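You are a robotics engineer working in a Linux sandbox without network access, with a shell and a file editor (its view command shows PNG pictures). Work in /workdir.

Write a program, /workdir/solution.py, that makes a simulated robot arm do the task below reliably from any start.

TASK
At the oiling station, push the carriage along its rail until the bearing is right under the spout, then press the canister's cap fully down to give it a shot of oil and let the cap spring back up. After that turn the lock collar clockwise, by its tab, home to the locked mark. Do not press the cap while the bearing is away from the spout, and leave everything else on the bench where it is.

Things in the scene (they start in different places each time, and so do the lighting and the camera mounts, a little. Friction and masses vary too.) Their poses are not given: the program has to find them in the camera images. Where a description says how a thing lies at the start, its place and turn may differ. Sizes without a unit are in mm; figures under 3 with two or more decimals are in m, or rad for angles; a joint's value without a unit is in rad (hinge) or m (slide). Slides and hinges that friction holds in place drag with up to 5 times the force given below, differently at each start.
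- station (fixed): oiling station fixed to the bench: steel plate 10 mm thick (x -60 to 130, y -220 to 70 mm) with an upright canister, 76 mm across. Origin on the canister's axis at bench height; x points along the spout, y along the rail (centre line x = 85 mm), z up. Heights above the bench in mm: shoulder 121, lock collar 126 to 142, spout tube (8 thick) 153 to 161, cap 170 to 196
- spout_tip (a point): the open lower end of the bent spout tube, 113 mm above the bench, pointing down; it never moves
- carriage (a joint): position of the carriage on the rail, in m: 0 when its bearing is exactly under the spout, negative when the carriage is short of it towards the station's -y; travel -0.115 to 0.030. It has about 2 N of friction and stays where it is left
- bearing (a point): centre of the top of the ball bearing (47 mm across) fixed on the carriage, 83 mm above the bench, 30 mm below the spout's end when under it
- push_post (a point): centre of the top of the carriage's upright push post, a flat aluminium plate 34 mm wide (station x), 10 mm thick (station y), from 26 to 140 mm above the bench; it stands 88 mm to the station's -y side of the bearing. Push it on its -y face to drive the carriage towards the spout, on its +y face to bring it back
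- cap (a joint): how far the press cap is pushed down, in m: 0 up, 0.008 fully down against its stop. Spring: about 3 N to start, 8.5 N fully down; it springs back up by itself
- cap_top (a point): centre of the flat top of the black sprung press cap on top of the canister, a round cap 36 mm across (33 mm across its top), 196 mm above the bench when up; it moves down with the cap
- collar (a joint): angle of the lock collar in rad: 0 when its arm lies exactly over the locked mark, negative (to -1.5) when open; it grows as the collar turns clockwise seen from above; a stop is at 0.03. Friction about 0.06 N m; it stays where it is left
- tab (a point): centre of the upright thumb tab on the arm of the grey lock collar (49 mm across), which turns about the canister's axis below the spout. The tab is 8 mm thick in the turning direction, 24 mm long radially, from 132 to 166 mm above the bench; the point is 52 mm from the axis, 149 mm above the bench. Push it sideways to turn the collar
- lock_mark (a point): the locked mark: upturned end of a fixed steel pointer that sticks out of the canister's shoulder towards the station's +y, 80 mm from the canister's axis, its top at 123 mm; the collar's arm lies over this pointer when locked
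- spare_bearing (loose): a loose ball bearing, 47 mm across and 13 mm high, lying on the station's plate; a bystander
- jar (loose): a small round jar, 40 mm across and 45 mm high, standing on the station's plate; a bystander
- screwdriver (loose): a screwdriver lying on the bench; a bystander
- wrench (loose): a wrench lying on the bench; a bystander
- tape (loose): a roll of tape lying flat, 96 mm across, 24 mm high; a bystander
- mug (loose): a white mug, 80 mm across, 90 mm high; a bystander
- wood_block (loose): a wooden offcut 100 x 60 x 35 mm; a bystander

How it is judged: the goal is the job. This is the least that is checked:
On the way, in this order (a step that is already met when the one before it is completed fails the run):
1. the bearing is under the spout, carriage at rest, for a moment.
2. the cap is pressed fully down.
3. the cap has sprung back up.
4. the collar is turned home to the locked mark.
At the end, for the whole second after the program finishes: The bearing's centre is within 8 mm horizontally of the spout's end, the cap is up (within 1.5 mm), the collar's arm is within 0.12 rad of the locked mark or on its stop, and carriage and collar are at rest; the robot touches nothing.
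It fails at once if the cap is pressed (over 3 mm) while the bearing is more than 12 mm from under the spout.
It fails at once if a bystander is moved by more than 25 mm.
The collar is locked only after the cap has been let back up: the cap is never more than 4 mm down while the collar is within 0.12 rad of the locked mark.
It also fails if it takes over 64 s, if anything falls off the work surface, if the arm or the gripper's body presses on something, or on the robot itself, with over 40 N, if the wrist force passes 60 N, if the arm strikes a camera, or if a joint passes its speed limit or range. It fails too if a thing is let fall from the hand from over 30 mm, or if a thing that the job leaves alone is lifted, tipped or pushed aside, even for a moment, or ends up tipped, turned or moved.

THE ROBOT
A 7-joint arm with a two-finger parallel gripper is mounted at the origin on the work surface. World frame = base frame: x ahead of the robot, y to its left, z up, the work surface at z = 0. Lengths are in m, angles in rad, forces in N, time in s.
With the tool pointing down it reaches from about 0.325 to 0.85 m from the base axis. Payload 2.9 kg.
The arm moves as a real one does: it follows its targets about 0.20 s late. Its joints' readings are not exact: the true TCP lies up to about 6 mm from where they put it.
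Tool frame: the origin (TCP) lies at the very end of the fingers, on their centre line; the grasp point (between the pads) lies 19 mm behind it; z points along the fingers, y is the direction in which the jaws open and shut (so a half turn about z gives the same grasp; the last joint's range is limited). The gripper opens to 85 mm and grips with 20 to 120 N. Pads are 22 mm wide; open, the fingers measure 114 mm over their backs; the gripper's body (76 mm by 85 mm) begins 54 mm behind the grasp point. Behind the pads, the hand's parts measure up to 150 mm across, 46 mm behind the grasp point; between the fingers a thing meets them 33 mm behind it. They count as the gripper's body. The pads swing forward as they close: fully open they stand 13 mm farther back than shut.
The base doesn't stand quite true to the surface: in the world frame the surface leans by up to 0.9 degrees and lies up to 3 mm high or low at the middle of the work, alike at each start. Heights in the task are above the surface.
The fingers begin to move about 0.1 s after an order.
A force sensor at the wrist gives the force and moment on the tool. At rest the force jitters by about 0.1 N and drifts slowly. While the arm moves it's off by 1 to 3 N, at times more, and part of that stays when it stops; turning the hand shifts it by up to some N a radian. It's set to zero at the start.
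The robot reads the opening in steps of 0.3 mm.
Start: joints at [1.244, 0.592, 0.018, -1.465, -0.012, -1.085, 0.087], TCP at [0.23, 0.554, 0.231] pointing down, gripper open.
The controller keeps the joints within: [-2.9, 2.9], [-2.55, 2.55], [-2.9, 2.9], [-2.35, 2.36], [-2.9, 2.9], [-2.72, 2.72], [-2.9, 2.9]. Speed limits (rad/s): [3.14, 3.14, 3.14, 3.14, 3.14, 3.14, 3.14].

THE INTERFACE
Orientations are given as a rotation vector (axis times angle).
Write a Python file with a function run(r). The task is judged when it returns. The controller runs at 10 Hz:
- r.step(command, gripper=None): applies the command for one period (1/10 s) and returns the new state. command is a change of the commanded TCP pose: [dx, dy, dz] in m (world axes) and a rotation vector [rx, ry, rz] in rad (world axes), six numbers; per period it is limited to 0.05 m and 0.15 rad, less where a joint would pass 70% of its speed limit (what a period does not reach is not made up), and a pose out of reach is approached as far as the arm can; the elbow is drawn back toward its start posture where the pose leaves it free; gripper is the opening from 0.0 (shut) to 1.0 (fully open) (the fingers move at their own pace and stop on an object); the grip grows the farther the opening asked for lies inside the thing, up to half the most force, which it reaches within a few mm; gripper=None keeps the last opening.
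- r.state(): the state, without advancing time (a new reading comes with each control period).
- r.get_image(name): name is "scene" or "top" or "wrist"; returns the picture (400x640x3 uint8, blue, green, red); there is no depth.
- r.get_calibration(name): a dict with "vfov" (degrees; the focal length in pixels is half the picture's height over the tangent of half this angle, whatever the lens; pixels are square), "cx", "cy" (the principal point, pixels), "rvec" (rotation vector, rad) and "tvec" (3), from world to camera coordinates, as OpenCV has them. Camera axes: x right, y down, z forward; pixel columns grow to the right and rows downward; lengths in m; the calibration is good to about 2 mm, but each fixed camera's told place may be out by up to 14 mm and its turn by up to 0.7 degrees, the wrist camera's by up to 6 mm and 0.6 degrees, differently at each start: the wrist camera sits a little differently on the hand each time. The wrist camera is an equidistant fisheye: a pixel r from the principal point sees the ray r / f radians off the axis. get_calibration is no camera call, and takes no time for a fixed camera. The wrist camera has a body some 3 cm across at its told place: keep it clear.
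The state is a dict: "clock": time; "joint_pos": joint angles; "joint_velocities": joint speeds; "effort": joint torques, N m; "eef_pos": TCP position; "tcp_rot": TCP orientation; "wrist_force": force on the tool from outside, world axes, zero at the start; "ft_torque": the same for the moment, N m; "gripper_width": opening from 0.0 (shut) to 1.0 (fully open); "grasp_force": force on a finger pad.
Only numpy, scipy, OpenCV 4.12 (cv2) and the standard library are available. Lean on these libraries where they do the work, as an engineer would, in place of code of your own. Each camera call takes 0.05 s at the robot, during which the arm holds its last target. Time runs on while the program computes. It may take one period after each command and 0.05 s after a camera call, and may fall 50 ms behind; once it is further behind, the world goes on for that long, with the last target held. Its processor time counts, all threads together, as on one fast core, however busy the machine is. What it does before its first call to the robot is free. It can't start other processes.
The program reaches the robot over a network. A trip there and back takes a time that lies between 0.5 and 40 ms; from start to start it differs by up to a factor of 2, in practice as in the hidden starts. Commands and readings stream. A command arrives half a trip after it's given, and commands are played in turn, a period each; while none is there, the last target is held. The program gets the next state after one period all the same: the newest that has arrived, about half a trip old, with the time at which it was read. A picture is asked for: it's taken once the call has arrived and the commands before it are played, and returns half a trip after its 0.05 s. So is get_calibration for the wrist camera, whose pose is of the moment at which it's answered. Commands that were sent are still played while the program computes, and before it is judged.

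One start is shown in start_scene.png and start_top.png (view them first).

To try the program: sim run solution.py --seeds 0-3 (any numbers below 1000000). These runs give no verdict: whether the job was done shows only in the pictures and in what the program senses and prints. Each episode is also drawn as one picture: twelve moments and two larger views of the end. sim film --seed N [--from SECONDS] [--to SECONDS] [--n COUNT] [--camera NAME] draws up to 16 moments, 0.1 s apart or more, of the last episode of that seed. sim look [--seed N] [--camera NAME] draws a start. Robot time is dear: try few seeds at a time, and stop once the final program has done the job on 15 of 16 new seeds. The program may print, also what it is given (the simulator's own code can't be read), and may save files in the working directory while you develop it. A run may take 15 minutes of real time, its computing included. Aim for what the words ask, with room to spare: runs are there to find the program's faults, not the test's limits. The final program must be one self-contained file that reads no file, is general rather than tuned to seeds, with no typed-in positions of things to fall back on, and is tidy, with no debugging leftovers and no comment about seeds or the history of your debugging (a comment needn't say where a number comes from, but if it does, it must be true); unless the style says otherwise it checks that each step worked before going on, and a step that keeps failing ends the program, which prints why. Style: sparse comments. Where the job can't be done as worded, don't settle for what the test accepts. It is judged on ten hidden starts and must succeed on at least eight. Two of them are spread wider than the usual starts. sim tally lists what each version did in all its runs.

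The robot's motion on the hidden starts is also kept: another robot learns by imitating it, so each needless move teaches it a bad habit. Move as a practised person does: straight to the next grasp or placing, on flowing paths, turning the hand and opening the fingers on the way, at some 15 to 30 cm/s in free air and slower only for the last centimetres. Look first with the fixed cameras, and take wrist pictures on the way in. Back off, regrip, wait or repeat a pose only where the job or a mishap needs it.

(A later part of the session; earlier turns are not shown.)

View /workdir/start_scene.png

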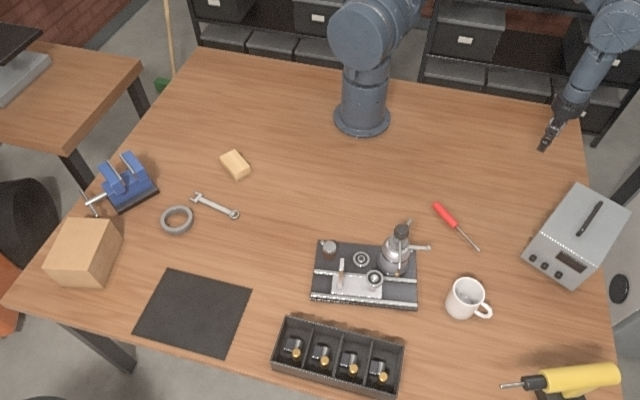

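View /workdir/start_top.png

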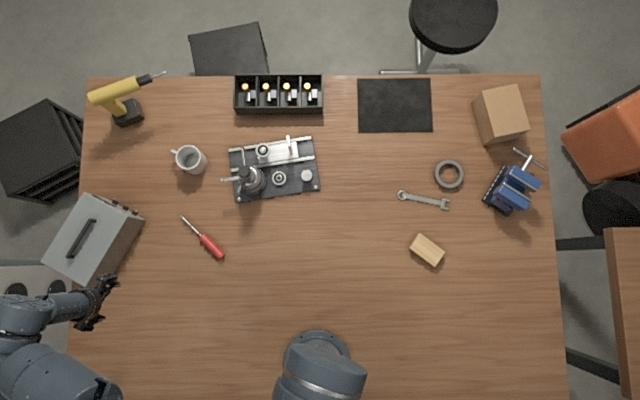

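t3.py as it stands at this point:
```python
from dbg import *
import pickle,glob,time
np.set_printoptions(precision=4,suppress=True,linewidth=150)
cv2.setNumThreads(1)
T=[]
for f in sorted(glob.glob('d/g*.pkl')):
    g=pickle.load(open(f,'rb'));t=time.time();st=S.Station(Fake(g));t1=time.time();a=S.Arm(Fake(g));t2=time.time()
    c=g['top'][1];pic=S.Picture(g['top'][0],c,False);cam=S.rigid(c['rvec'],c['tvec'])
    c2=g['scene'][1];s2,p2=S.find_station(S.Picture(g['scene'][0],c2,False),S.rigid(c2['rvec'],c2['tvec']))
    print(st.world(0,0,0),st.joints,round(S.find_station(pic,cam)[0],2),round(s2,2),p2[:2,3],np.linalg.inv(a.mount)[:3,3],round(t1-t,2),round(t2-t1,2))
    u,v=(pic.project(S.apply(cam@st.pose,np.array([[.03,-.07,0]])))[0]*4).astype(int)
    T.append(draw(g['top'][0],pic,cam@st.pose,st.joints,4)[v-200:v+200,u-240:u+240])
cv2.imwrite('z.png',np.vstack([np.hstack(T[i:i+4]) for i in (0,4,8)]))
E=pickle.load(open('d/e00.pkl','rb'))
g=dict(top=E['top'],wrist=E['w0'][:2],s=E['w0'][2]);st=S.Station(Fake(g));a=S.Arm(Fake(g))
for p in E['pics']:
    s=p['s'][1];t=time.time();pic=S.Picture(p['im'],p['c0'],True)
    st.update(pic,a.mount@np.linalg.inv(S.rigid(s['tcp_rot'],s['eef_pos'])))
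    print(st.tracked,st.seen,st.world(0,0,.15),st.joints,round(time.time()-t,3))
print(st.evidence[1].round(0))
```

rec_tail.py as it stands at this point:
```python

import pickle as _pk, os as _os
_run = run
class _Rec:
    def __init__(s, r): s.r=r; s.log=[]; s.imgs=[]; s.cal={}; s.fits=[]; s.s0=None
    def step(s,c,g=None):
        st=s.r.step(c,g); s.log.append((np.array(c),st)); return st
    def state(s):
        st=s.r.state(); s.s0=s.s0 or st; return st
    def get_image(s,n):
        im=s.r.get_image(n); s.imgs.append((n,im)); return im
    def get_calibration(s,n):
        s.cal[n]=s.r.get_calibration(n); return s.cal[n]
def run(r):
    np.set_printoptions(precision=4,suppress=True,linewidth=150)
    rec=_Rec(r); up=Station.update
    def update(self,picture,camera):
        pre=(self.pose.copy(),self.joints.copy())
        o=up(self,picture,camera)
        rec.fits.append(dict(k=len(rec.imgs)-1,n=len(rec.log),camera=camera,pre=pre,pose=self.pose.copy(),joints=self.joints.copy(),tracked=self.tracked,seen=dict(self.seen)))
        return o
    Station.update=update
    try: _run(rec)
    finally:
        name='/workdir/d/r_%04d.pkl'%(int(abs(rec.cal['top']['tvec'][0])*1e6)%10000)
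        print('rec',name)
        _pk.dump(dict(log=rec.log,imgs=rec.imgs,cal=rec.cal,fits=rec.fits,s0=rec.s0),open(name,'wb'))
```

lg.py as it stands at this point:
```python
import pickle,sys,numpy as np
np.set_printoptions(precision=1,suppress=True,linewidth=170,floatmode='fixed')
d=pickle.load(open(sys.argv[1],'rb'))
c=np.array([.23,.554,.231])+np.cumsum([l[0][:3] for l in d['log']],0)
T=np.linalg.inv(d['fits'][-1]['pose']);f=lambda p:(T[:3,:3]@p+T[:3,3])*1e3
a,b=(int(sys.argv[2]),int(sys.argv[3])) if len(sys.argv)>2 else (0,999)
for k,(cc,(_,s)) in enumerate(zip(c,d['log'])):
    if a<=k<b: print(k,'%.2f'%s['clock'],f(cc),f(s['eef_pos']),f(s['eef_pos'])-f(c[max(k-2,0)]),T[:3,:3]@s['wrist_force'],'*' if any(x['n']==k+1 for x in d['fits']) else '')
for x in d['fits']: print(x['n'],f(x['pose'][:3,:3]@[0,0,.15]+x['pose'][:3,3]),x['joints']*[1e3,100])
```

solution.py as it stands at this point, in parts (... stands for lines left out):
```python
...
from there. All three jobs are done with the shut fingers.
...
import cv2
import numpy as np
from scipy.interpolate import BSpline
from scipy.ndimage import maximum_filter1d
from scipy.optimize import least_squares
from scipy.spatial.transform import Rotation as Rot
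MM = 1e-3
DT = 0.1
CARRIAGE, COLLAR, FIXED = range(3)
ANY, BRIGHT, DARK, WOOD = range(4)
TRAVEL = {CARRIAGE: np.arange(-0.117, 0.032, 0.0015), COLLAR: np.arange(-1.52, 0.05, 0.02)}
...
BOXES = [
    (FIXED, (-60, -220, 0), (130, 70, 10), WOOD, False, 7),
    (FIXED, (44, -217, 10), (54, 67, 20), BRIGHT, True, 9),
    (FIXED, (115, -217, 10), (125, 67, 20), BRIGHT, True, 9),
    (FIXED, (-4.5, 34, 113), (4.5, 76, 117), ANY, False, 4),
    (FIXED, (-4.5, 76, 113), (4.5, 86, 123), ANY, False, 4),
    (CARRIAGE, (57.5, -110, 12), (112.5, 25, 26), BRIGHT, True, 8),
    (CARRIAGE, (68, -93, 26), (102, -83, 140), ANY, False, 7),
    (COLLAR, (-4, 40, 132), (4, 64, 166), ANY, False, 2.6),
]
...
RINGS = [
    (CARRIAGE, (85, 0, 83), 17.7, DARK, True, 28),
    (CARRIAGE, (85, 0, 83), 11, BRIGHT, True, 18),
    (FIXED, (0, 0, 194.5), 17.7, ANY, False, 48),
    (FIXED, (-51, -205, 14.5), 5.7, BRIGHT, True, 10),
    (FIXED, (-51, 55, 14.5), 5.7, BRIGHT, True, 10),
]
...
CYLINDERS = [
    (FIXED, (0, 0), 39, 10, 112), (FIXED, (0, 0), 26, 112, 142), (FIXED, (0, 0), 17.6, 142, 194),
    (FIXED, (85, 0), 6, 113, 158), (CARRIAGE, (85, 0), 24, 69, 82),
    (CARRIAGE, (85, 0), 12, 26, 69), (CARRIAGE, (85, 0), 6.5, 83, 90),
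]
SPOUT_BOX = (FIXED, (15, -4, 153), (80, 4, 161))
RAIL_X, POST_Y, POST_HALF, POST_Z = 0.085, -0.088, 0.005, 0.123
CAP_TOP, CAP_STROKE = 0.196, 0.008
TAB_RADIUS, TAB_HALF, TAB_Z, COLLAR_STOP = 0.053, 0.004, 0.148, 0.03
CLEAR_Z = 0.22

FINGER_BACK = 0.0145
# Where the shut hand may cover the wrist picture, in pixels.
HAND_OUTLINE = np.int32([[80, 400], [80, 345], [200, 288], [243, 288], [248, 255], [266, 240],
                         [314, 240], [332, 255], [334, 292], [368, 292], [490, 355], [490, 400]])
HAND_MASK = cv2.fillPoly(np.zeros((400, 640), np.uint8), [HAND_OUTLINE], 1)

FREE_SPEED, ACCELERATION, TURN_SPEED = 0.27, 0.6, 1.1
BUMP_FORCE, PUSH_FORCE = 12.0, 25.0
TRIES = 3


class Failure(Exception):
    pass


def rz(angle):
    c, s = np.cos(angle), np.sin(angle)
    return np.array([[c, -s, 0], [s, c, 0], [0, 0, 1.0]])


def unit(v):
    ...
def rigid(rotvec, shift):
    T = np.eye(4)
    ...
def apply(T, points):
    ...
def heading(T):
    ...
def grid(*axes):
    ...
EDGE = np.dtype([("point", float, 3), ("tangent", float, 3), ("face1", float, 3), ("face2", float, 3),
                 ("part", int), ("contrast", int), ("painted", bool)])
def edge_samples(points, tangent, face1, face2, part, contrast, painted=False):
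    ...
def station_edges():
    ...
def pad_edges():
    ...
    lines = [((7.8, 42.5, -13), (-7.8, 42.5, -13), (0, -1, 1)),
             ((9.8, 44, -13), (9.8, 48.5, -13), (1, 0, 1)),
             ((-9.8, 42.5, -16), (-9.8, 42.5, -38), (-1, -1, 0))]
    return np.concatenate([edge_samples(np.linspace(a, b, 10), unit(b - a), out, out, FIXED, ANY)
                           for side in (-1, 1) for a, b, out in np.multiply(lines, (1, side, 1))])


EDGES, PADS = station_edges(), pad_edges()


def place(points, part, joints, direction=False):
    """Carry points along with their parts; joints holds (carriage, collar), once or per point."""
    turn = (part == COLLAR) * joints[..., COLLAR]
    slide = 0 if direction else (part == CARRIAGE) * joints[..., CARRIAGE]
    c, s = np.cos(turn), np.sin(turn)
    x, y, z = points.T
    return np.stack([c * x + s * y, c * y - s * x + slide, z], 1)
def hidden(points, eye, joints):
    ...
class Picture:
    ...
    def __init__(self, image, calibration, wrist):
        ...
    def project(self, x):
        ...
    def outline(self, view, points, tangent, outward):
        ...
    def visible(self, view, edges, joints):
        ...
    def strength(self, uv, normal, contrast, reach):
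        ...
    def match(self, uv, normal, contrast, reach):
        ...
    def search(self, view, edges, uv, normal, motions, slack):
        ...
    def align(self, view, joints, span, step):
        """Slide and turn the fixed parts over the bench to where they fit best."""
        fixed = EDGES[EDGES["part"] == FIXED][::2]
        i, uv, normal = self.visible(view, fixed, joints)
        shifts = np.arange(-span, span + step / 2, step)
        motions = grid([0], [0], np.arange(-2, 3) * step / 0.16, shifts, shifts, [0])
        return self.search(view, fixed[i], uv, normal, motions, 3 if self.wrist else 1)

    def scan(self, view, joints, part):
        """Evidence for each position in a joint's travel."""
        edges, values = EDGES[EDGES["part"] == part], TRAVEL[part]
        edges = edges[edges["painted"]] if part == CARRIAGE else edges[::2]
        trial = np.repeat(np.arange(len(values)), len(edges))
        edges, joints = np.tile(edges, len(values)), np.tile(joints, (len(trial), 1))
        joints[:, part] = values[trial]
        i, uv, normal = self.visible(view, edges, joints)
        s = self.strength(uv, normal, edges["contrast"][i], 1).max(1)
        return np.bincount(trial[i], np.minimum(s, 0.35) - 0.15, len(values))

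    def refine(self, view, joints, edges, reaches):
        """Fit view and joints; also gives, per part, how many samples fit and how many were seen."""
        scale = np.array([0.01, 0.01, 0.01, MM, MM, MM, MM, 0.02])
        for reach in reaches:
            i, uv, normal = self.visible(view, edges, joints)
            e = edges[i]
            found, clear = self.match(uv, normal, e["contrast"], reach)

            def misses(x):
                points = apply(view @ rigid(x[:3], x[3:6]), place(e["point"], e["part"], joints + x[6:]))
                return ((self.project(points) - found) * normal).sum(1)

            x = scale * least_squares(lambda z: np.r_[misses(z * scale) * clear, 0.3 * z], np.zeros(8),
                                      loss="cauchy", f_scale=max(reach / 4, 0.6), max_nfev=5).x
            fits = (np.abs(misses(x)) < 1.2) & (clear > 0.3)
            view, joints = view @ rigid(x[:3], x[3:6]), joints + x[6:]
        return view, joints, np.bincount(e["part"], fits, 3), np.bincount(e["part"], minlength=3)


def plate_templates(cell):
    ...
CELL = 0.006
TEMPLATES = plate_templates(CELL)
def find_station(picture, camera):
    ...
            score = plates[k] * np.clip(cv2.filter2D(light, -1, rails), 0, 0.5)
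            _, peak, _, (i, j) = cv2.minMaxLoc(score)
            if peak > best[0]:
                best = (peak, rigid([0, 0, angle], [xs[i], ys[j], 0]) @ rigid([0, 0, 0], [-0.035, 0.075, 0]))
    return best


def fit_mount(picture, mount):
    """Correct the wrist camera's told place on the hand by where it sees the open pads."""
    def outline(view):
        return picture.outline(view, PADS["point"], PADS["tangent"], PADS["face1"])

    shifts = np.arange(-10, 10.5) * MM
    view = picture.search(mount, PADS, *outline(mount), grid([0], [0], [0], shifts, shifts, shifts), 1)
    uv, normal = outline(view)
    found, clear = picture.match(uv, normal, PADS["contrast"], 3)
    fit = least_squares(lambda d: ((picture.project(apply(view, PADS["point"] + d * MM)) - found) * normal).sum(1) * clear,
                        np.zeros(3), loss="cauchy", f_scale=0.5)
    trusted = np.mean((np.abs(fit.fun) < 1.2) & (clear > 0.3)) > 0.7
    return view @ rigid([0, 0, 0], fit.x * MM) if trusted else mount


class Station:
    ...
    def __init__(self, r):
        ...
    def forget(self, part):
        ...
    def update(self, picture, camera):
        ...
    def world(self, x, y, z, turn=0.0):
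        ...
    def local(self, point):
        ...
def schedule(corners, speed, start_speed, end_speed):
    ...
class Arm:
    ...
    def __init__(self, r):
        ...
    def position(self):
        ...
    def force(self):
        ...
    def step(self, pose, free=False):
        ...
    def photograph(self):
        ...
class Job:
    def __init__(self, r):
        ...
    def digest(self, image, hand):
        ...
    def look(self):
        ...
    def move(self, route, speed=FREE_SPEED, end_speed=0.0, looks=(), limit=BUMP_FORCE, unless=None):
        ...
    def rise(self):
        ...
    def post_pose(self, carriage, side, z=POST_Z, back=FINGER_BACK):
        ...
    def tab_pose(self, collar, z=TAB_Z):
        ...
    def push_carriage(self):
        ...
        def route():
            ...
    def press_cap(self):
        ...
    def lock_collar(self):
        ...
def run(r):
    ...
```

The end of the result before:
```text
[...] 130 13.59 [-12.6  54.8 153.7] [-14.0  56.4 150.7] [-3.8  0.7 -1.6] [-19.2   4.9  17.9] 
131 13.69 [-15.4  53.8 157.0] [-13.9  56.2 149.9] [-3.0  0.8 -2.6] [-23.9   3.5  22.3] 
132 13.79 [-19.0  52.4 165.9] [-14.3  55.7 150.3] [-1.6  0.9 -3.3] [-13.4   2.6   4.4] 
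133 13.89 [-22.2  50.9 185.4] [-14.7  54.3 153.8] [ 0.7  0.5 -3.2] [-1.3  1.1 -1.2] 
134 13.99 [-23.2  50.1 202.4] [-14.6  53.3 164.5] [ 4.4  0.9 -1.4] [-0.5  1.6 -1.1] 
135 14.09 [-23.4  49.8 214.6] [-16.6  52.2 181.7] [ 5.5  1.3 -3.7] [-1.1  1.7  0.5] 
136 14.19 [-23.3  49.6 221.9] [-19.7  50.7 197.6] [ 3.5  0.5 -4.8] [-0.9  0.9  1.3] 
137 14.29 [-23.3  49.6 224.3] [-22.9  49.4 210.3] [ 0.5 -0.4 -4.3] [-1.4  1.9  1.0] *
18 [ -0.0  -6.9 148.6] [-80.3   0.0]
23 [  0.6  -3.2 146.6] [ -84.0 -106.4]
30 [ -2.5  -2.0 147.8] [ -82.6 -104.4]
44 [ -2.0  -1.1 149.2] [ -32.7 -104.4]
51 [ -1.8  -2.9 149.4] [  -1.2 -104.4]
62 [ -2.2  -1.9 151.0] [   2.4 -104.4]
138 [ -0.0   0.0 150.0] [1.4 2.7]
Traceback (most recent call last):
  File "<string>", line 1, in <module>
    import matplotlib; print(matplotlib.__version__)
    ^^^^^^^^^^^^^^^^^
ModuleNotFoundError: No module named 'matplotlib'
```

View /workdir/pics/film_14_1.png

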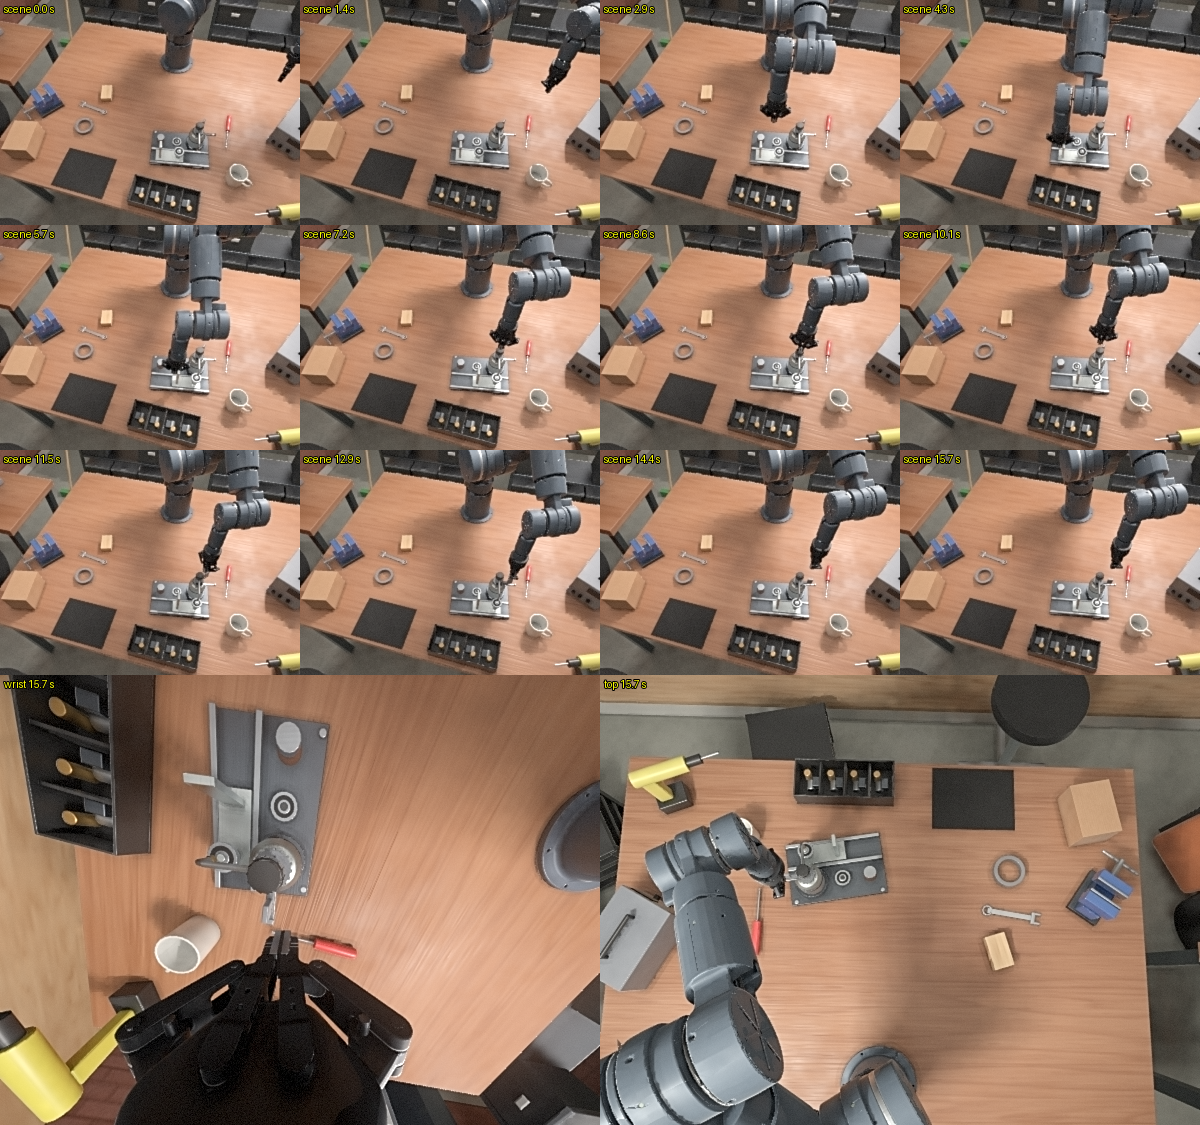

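```bash
cd /workdir; python3 - <<'E'
s=open('solution.py').read()
head=s[:s.index('def fit_mount')]
head=head.replace('''FREE_SPEED, ACCELERATION, TURN_SPEED = 0.27, 0.6, 1.1
BUMP_FORCE, PUSH_FORCE = 12.0, 25.0
TRIES = 3
''','''START_TARGET = np.array([0.23, 0.554, 0.231])
LAST_JOINT_RANGE = 2.65

FREE_SPEED, ACCELERATION, TURN_SPEED = 0.27, 0.6, 1.1
BUMP_FORCE, JAM_FORCE, CAP_STOP_FORCE = 10.0, 25.0, 12.0
CARRIAGE_TOLERANCE, COLLAR_TOLERANCE = 0.004, 0.06
TRIES = 3
''')
head=head.replace('''EDGES, PADS = station_edges(), pad_edges()
''','''EDGES, PADS = station_edges(), pad_edges()
FIXED_EDGES = EDGES[EDGES["part"] == FIXED]
CAP_RIM = EDGES[EDGES["point"][:, 2] > CAP_TOP - CAP_STROKE]
''')
head=head.replace('''        fixed = EDGES[EDGES["part"] == FIXED][::2]
''','''        fixed = FIXED_EDGES[::2]
''')
head=head.replace('''        i, uv, normal = self.visible(view, edges, joints)
        s = self.strength(uv, normal, edges["contrast"][i], 1).max(1)
        return np.bincount(trial[i], np.minimum(s, 0.35) - 0.15, len(values))
''','''        i, support = self.support(view, edges, joints)
        return np.bincount(trial[i], support, len(values))

    def support(self, view, edges, joints):
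        """Indices of the visible samples, and how far the image speaks for or against each."""
        i, uv, normal = self.visible(view, edges, joints)
        return i, np.minimum(self.strength(uv, normal, edges["contrast"][i], 1).max(1), 0.35) - 0.15
''')
tail='''def fit_mount(picture, told):
    """Correct the wrist camera's told place on the hand by where it sees the open pads."""
    def outline(view):
        return picture.outline(view, PADS["point"], PADS["tangent"], PADS["face1"])

    def corrected(z):
        return rigid(0.005 * z[:3], 0.004 * z[3:]) @ told

    def misses(z):
        return ((picture.project(apply(corrected(z), PADS["point"])) - found) * normal).sum(1)

    shifts = np.arange(-10, 10.5) * MM
    view = picture.search(told, PADS, *outline(told), grid([0], [0], [0], shifts, shifts, shifts), 3)
    z = np.r_[0, 0, 0, (view - told)[:3, 3] / 0.004]
    for reach in (4, 2):
        uv, normal = outline(corrected(z))
        found, clear = picture.match(uv, normal, PADS["contrast"], reach)
        z = least_squares(lambda z: np.r_[misses(z) * clear, 0.7 * z], z, loss="soft_l1").x
    return corrected(z) if np.mean((np.abs(misses(z)) < 1.2) & (clear > 0.3)) > 0.7 else told


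class Station:
    """What is known of the station: its pose in the world, and its joints."""

    def __init__(self, r):
        calibration = r.get_calibration("top")
        camera = rigid(calibration["rvec"], calibration["tvec"])
        picture = Picture(r.get_image("top"), calibration, wrist=False)
        score, pose = find_station(picture, camera)
        if score < 0.06:
            raise Failure("the top camera does not show the station")
        self.joints = np.zeros(2)
        view = picture.align(camera @ pose, self.joints, 0.008, 0.002)
        self.joints[CARRIAGE] = TRAVEL[CARRIAGE][picture.scan(view, self.joints, CARRIAGE).argmax()]
        self.pose = np.linalg.inv(camera) @ view
        self.tracked, self.cap_up = False, False
        self.evidence, self.seen = {}, {}
        for part in TRAVEL:
            self.forget(part)

    def forget(self, part):
        self.evidence[part], self.seen[part] = np.zeros(len(TRAVEL[part])), False

    def update(self, picture, camera):
        """Take in a wrist picture; what does not fit it well keeps its last estimate."""
        view, joints = camera @ self.pose, self.joints.copy()
        if not self.tracked:
            view = picture.align(view, joints, 0.04, 0.004)
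        view = picture.align(view, joints, 0.008, 0.002)
        view, _, fits, count = picture.refine(view, joints, FIXED_EDGES, (5, 3))
        self.tracked = fits[FIXED] >= max(0.55 * count[FIXED], 50)
        if not self.tracked:
            return
        for part in TRAVEL:
            if part == COLLAR or not self.seen[part]:
                self.evidence[part] += picture.scan(view, joints, part)
                joints[part] = TRAVEL[part][self.evidence[part].argmax()]
        view, joints, fits, count = picture.refine(view, joints, EDGES, (3, 2))
        self.pose = np.linalg.inv(camera) @ view
        for part in TRAVEL:
            if fits[part] >= max(0.55 * count[part], 15):
                self.joints[part], self.seen[part] = joints[part], True
        up, down = (picture.support(view @ rigid([0, 0, 0], [0, 0, -drop]), CAP_RIM, joints)[1].sum()
                    for drop in (0, CAP_STROKE))
        self.cap_up = up > down

    def world(self, x, y, z, turn=0.0):
        """Hand pose in the world for one given in the station's frame."""
        return np.r_[apply(self.pose, np.array([x, y, z])), heading(self.pose) + turn]

    def local(self, point):
        return apply(np.linalg.inv(self.pose), point[:3])


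# ---------------------------------------------------------------- motion

def schedule(corners, speed, start_speed, end_speed):
    """Time a spline of the corners: its duration, and time -> (corner weights, length left)."""
    degree = min(2, len(corners) - 1)
    knots = np.r_[np.zeros(degree), np.linspace(0, 1, len(corners) - degree + 1), np.ones(degree)]
    basis = BSpline(knots, np.eye(len(corners)), degree)
    u = np.linspace(0, 1, 201)
    steps = np.diff(basis(u) @ corners, axis=0)
    ds = np.maximum(np.linalg.norm(steps[:, :3], axis=1), np.abs(steps[:, 3]) * speed / TURN_SPEED) + 1e-7
    bend = np.linalg.norm(np.diff(unit(steps[:, :3]), axis=0), axis=1) / ds[1:]
    s = np.r_[0, np.cumsum(ds)]
    limit = np.r_[start_speed, np.minimum(speed, np.sqrt(ACCELERATION / (bend + 1e-9))), end_speed]
    v = np.sqrt((limit ** 2 + 2 * ACCELERATION * np.abs(s[:, None] - s)).min(1))
    t = np.r_[0, np.cumsum(2 * ds / (v[1:] + v[:-1]))]
    return t[-1], lambda time: (basis(np.interp(time, t, u)), s[-1] - np.interp(time, t, s))


class Arm:
    """Keeps the shut hand pointing down; a hand pose is (x, y, z, heading)."""

    def __init__(self, r):
        self.r = r
        self.state = r.state()
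        hand = rigid(self.state["tcp_rot"], self.position)
        self.calibration = r.get_calibration("wrist")
        told = rigid(self.calibration["rvec"], self.calibration["tvec"]) @ hand
        self.mount = fit_mount(Picture(r.get_image("wrist"), self.calibration, wrist=True), told)
        # The arm rests a few millimetres off its first target, and commands add to that target.
        at_start = np.linalg.norm(self.position - START_TARGET) < 0.01
        self.pose = np.r_[START_TARGET if at_start else self.position, heading(hand)]
        self.rotation = Rot.from_rotvec(self.state["tcp_rot"])
        self.trail = [self.pose] * 3
        self.tare, self.speed = np.zeros(3), 0.0

    @property
    def position(self):
        return self.state["eef_pos"]

    @property
    def heading_for(self):
        """Where the commands already sent will bring the hand."""
        return self.position + (self.trail[-1] - self.trail[0])[:3]

    @property
    def force(self):
        return self.state["wrist_force"] - self.tare

    def step(self, pose):
        shift, rotation = (pose - self.pose)[:3], Rot.from_euler("xz", [np.pi, pose[3]])
        self.state = self.r.step(np.r_[shift, (rotation * self.rotation.inv()).as_rotvec()], 0.0)
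        self.pose, self.rotation, self.speed = pose, rotation, np.linalg.norm(shift) / DT
        self.trail = self.trail[1:] + [pose]

    def follow_drift(self):
        self.tare += 0.4 * np.clip(self.force, -1, 1)

    def let_go(self, away):
        """Reverse in one step: joint friction keeps the hand pressing through a slow reversal."""
        ahead = max((self.position - self.pose[:3]) @ away, 0)
        self.step(self.pose + np.r_[away * (ahead + 0.005), 0])
        self.speed = 0.04

    def photograph(self):
        """A wrist image, and the hand's transform at the moment it was taken."""
        before = self.r.state()
        image = self.r.get_image("wrist")
        self.state = after = self.r.state()
        share = 1 - 0.05 / max(after["clock"] - before["clock"], 0.05)
        rotation = Rot.from_rotvec([before["tcp_rot"], after["tcp_rot"]]).mean([1 - share, share])
        return image, rigid(rotation.as_rotvec(), (1 - share) * before["eef_pos"] + share * after["eef_pos"])


class Job:
    def __init__(self, r):
        self.station = Station(r)
        self.arm = Arm(r)

    def study(self, image, hand):
        """Update the station from a wrist image; returns where on the station the hand was."""
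        picture = Picture(image, self.arm.calibration, wrist=True)
        self.station.update(picture, self.arm.mount @ np.linalg.inv(hand))
        return self.station.local(hand[:3, 3])

    def look(self):
        return self.study(*self.arm.photograph())

    def glide(self, route, end_speed=0.0, looks=(), watch=None, from_contact=False):
        """Fly a spline through free air; its corners, route(), follow each new sighting.

        A picture is taken where the length left falls below each of `looks`, and
        watch() is called after the last of them.
        """
        arm, looks, shot = self.arm, list(looks), None
        corners = np.array([arm.pose, *route()])
        duration, at = schedule(corners, FREE_SPEED, arm.speed, end_speed)
        period, time = duration / np.ceil(duration / DT), 0.0
        while time < duration - 1e-6:
            shoot = looks and not shot and at(time + period)[1] < looks[0]
            # The steps on both sides of a picture make up for the time it holds the arm.
            time += period * (1.25 if shoot or shot else 1)
            corners[1:] += 0.4 * (np.array(route()) - corners[1:])
            arm.step(at(time)[0] @ corners)
            if not from_contact or time > 0.65:
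                if np.linalg.norm(arm.force) > BUMP_FORCE:
                    arm.let_go(unit(arm.force))
                    raise Mishap("the hand bumped into something")
                arm.follow_drift()
            if shoot:
                looks.pop(0)
                shot = arm.photograph()
            if shot and (not shoot or time >= duration - 1e-6):
                self.study(*shot)
                shot = None
                if watch and not looks:
                    watch()

    def feed(self, path, along, goal, fastest, slowest):
        """Advance the hand on path(s) in contact, slowing towards goal(); yields the length left.

        along(point) gives s for a point in the world.
        """
        arm = self.arm
        s, speed = along(arm.pose), min(arm.speed, fastest)
        while s < goal() + 0.012:
            left = goal() - along(arm.heading_for)
            yield left
            speed = np.clip(4.5 * min(left, goal() + 0.002 - s), slowest, min(fastest, speed + ACCELERATION * DT / 2))
            s += speed * DT
            arm.step(path(s))
            if np.linalg.norm(arm.force) > JAM_FORCE:
                break
        arm.let_go(unit(path(s - MM) - path(s))[:3])
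        raise Mishap("the push jammed or met nothing")

    def attempt(self, task, aim):
        for _ in range(TRIES):
            try:
                return task()
            except Mishap as mishap:
                print(f"While trying to {aim}: {mishap}")
                self.survey()
        raise Failure(f"could not {aim} in {TRIES} tries")

    def survey(self):
        """Rise clear and look at the whole station afresh."""
        st, pose = self.station, self.arm.pose
        self.arm.speed = 0.0
        try:
            self.glide(lambda: [np.r_[pose[:2], max(pose[2], 0.28), pose[3]], st.world(-0.04, 0.04, 0.28)], from_contact=True)
        except Mishap as mishap:
            raise Failure(f"could not get clear: {mishap}")
        for part in TRAVEL:
            st.forget(part)
        self.look()

    def post_pose(self, y, z=POST_Z):
        return self.station.world(RAIL_X, y, z)

    def tab_pose(self, collar, z=TAB_Z):
        """The hand with a finger's back against the tab, at this collar angle."""
        x, y, _ = rz(-collar) @ [-TAB_HALF - FINGER_BACK, TAB_RADIUS, 0]
        pose = self.station.world(x, y, z, -np.pi / 2 - collar)
        pose[3] = max(pose[3], np.arctan2(pose[1], pose[0]) - LAST_JOINT_RANGE)
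        return pose

    def cap_pose(self, z):
        """The hand over the cap, already turned for the tab."""
        return np.r_[self.station.world(0, 0, z)[:3], self.tab_pose(self.station.joints[COLLAR] - TAB_GAP)[3]]

    def bearing_in_place(self):
        return self.station.seen[CARRIAGE] and abs(self.station.joints[CARRIAGE]) < CARRIAGE_TOLERANCE

    def push_carriage(self):
        """Bring the bearing under the spout, and carry on to just above the cap."""
        st, arm = self.station, self.arm
        if self.bearing_in_place():
            return
        way = -np.sign(st.joints[CARRIAGE])
        touch = POST_Y - way * (POST_HALF + FINGER_BACK)
        start = arm.pose

        def approach():
            y = st.joints[CARRIAGE] + touch
            above = self.post_pose(y - way * POST_GAP, 0.235)
            over = np.r_[0.7 * above[:2] + 0.3 * start[:2], 0.27, above[3]]
            return [over, above, self.post_pose(y - way * POST_GAP), self.post_pose(y - way * 0.005)]

        self.glide(approach, end_speed=0.06, looks=(0.42, 0.28, 0.12),
                   watch=lambda: require(st.seen[CARRIAGE], "the wrist camera does not show the carriage"))

        stroke, goal, measured = abs(st.joints[CARRIAGE]), touch, False
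        st.forget(CARRIAGE)
        for left in self.feed(lambda s: self.post_pose(way * s), lambda p: way * st.local(p)[1],
                              lambda: way * goal, fastest=0.09, slowest=0.01):
            if left < 0.5 * MM:
                break
            if not measured and left < min(0.018, stroke - 0.02):
                # With finger and post in contact, one picture shows their true offset.
                hand, measured = self.look(), True
                if st.seen[CARRIAGE]:
                    goal = np.clip(hand[1] - st.joints[CARRIAGE], touch - 0.008, touch + 0.008)
                st.forget(CARRIAGE)
        arm.let_go(-way * st.pose[:3, 1])

        def onward():
            y, above = goal - way * 0.014, self.cap_pose(0.23)
            clear = self.post_pose(y, 0.2)
            return [self.post_pose(y, POST_Z + 0.012), clear + (above - clear) * [0.1, 0.1, 0, 0.3],
                    above, self.cap_pose(CAP_TOP + CAP_GAP)]

        self.glide(onward, end_speed=0.02, looks=(0.125,), from_contact=True,
                   watch=lambda: require(self.bearing_in_place(), "the bearing is not seen under the spout"))

    def press_cap(self):
        st, arm = self.station, self.arm
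        require(self.bearing_in_place(), "the bearing is not seen under the spout")
        if st.local(arm.pose)[2] > CLEAR_Z:
            self.glide(lambda: [self.cap_pose(0.24), self.cap_pose(CAP_TOP + CAP_GAP)], end_speed=0.02)

        def depth(point):
            return CAP_TOP - st.local(point)[2]

        top, touched = 0.0, False
        for _ in self.feed(lambda s: self.cap_pose(CAP_TOP - s), depth, lambda: top + CAP_STROKE,
                           fastest=0.02, slowest=0.005):
            if not touched and arm.force[2] > 2.2:
                top, touched = depth(arm.position) - MM, True
            if arm.force[2] > CAP_STOP_FORCE:
                break
        bottom = depth(arm.position)
        arm.let_go(st.pose[:3, 2])
        require(bottom - top > CAP_STROKE - 0.003 and abs(bottom - CAP_STROKE) < 0.01,
                "the cap did not go through its stroke")

    def lock_collar(self):
        st, arm = self.station, self.arm
        require(st.seen[COLLAR], "the wrist camera does not show the tab")
        if st.joints[COLLAR] > -COLLAR_TOLERANCE:
            return
        lifted = np.r_[arm.pose[:2], max(arm.pose[2], CLEAR_Z), arm.pose[3]]

        def approach():
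            behind = st.joints[COLLAR] - TAB_GAP
            return [lifted, self.tab_pose(behind, CLEAR_Z), self.tab_pose(behind), self.tab_pose(behind + 0.6 * TAB_GAP)]

        self.glide(approach, end_speed=0.05, looks=(0.045,), from_contact=True,
                   watch=lambda: require(st.cap_up, "the cap is not seen to be back up"))

        def arc(point):
            x, y, _ = st.local(point)
            return TAB_RADIUS * (np.arctan2(TAB_HALF + FINGER_BACK, TAB_RADIUS) - (np.arctan2(-x, y) + 1) % (2 * np.pi) + 1)

        st.forget(COLLAR)
        drag = []
        for left in self.feed(lambda s: self.tab_pose(s / TAB_RADIUS), arc, lambda: COLLAR_STOP * TAB_RADIUS,
                              fastest=0.07, slowest=0.007):
            drag.append(-arm.force @ st.pose[:3, :3] @ rz(-arc(arm.position) / TAB_RADIUS)[:, 0])
            if left < 0.003 and drag[-1] > np.percentile(drag, 60) + 3.5:
                break
        arm.let_go(-st.pose[:3, 0])
        self.glide(lambda: [self.tab_pose(-0.2, TAB_Z + 0.005), self.tab_pose(-0.2, CLEAR_Z)], from_contact=True)
        self.look()
        require(st.seen[COLLAR] and st.joints[COLLAR] > -COLLAR_TOLERANCE, "the collar is not seen at the mark")


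def run(r):
    try:
        job = Job(r)
        job.attempt(job.push_carriage, "push the bearing under the spout")
        job.attempt(job.press_cap, "press the cap")
        job.attempt(job.lock_collar, "lock the collar")
    except Failure as failure:
        print("Stopped:", failure)
        return
    carriage, collar = job.station.joints
    print(f"Done: bearing {carriage / MM:+.1f} mm from the spout, collar at {collar:+.3f} rad")
'''
head=head.replace('''class Failure(Exception):
    pass
''','''class Mishap(Exception):
    """A step went wrong and may be tried again."""


class Failure(Exception):
    """The job cannot go on."""


def require(condition, otherwise):
    if not condition:
        raise Mishap(otherwise)
''').replace("CLEAR_Z = 0.22\n","POST_GAP, CAP_GAP, TAB_GAP = 0.018, 0.007, 0.28\nCLEAR_Z = 0.215\n")
open('solution.py','w').write(head+tail.replace('heading_for','bound_for'))
E
OMP_NUM_THREADS=1 python3 t3.py | cut -c1-140 | head -27
```

```text
[0.5696 0.2259 0.     0.162 ] [-0.0855  0.    ] 0.27 0.24 [0.5865 0.2078] [ 0.0867  0.0145 -0.1396] 0.29 0.07
[ 0.5123  0.0474  0.     -0.4613] [-0.057  0.   ] 0.33 0.17 [0.49   0.0488] [ 0.0863  0.0092 -0.1368] 0.25 0.06
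[0.593 0.059 0.    0.025] [-0.069  0.   ] 0.39 0.25 [0.5686 0.0677] [ 0.0889  0.0098 -0.1412] 0.21 0.04
[ 0.4996  0.0175 -0.     -0.2368] [-0.0975  0.    ] 0.4 0.29 [0.5056 0.0355] [ 0.084   0.0102 -0.138 ] 0.17 0.03
[0.5723 0.0955 0.     0.0623] [-0.102  0.   ] 0.31 0.29 [0.5686 0.0797] [ 0.0806  0.0092 -0.1434] 0.18 0.04
[0.445  0.113  0.     0.0125] [-0.072  0.   ] 0.36 0.09 [ 0.531 -0.043] [ 0.0838  0.011  -0.1453] 0.21 0.04
[0.461  0.209  0.     0.0125] [-0.0885  0.    ] 0.42 0.3 [0.449 0.221] [ 0.0845  0.0125 -0.1392] 0.18 0.03
[ 0.4922  0.134   0.     -0.2618] [-0.048  0.   ] 0.28 0.18 [0.4936 0.1315] [ 0.0843  0.0088 -0.1363] 0.17 0.03
[0.5806 0.2537 0.     0.0748] [-0.0525  0.    ] 0.3 0.2 [0.5926 0.2477] [ 0.0858  0.0127 -0.1394] 0.18 0.04
[ 0.5088  0.0543 -0.      0.4613] [-0.0615  0.    ] 0.4 0.3 [0.4882 0.0495] [ 0.0847  0.0084 -0.1395] 0.18 0.04
[0.455  0.157  0.     0.0125] [-0.0945  0.    ] 0.28 0.17 [ 0.555 -0.007] [ 0.0893  0.0093 -0.1424] 0.18 0.04
[ 0.6207  0.0927  0.     -0.2493] [-0.075  0.   ] 0.3 0.22 [0.6316 0.1075] [ 0.0879  0.0143 -0.143 ] 0.17 0.04
True {0: True, 1: True} [0.5818 0.1971 0.1414 0.1671] [-0.0801 -1.0648] 0.136
True {0: True, 1: True} [0.58   0.1994 0.1415 0.1656] [-0.0819 -1.0537] 0.11
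True {0: True, 1: True} [0.5777 0.2036 0.1411 0.1713] [-0.0842 -1.0537] 0.082
True {0: True, 1: True} [0.5778 0.203  0.1417 0.1683] [-0.0841 -1.0602] 0.077
True {0: True, 1: True} [0.5758 0.2033 0.143  0.1758] [-0.0838 -1.0602] 0.07
True {0: True, 1: True} [0.5757 0.2034 0.146  0.1719] [-0.0827 -1.0602] 0.073
True {0: True, 1: True} [0.5754 0.2027 0.1455 0.1699] [-0.0825 -1.0602] 0.075
True {0: True, 1: True} [0.5762 0.2011 0.1454 0.1707] [-0.0818 -1.0602] 0.072
True {0: True, 1: True} [0.5775 0.2034 0.1427 0.169 ] [-0.0842 -1.0602] 0.083
True {0: True, 1: True} [0.5783 0.2032 0.1446 0.1698] [-0.0842 -1.0625] 0.079
True {0: True, 1: True} [0.5783 0.203  0.1456 0.1639] [-0.0819 -1.0865] 0.072
True {0: True, 1: True} [0.5778 0.2021 0.1455 0.1687] [-0.0822 -1.0865] 0.075
True {0: True, 1: True} [0.5775 0.2008 0.1421 0.1686] [-0.0826 -1.0415] 0.084
True {0: True, 1: True} [0.5767 0.2051 0.1451 0.1758] [-0.0833 -1.061 ] 0.089
True {0: True, 1: True} [0.5774 0.203  0.1431 0.1669] [-0.0834 -1.061 ] 0.099
```

```bash
cd /workdir; python3 - <<'E'
s=open('solution.py').read()
s=s.replace('''    def attempt(self, task, aim):
''','''    def attempt(self, aim, task, done=lambda: False):
''').replace('''                self.survey()
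        raise''','''            self.survey()
            if done():
                return
        raise''')
s=s.replace('''        if self.bearing_in_place():
            return
        way = -np.sign(st.joints[CARRIAGE])
''','''        way = -1 if st.joints[CARRIAGE] > 0 else 1
''').replace('''        if st.joints[COLLAR] > -COLLAR_TOLERANCE:
            return
''','')
s=s.replace('''    def push_carriage(self):''','''    def collar_home(self):
        return self.station.seen[COLLAR] and self.station.joints[COLLAR] > -COLLAR_TOLERANCE

    def push_carriage(self):''').replace('require(st.seen[COLLAR] and st.joints[COLLAR] > -COLLAR_TOLERANCE,','require(self.collar_home(),')
s=s.replace('''job.push_carriage, "push the bearing under the spout")''','''"push the bearing under the spout", job.push_carriage, job.bearing_in_place)''').replace('''job.press_cap, "press the cap")''','''"press the cap", job.press_cap)''').replace('''job.lock_collar, "lock the collar")''','''"lock the collar", job.lock_collar, job.collar_home)''')
open('solution.py','w').write(s)
s=open('rec_tail.py').read()
s=s.replace("seen=dict(self.seen)))","seen=dict(self.seen),cap=self.cap_up))")
open('rec_tail.py','w').write(s)
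s=open('lg.py').read()
s=s.replace("x['joints']*[1e3,100])","x['joints']*[1e3,100],x['tracked'],x['seen'],x.get('cap'))")
open('lg.py','w').write(s)
E
cat solution.py rec_tail.py > dev.py; sim run dev.py --seeds 1-3
```

```text
seed 1: ran (15.92 s, 0.05 s of it while the program computed)
  peaks (forces smoothed over 0.04 s; joint_speed as a share of its limit): {'wrist_N': 27.09, 'joint_speed': 0.4}
  printed:
    While trying to lock the collar: the collar is not seen at the mark
    While trying to lock the collar: the wrist camera does not show the tab
    Done: bearing -1.7 mm from the spout, collar at +0.017 rad
    rec /workdir/d/r_3020.pkl
seed 2: ran (13.45 s)
  peaks (forces smoothed over 0.04 s; joint_speed as a share of its limit): {'wrist_N': 24.85, 'joint_speed': 0.39}
  printed:
    Done: bearing +1.5 mm from the spout, collar at +0.012 rad
    rec /workdir/d/r_5234.pkl
seed 3: ran (14.16 s)
  peaks (forces smoothed over 0.04 s; joint_speed as a share of its limit): {'wrist_N': 24.9, 'joint_speed': 0.38}
  printed:
    Done: bearing -4.6 mm from the spout, collar at +0.013 rad
    rec /workdir/d/r_5964.pkl
seed 1 drawn, picture: /workdir/pics/film_17_1.png
seed 2 drawn, picture: /workdir/pics/film_17_2.png
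seed 3 drawn, picture: /workdir/pics/film_17_3.png
3 run
```

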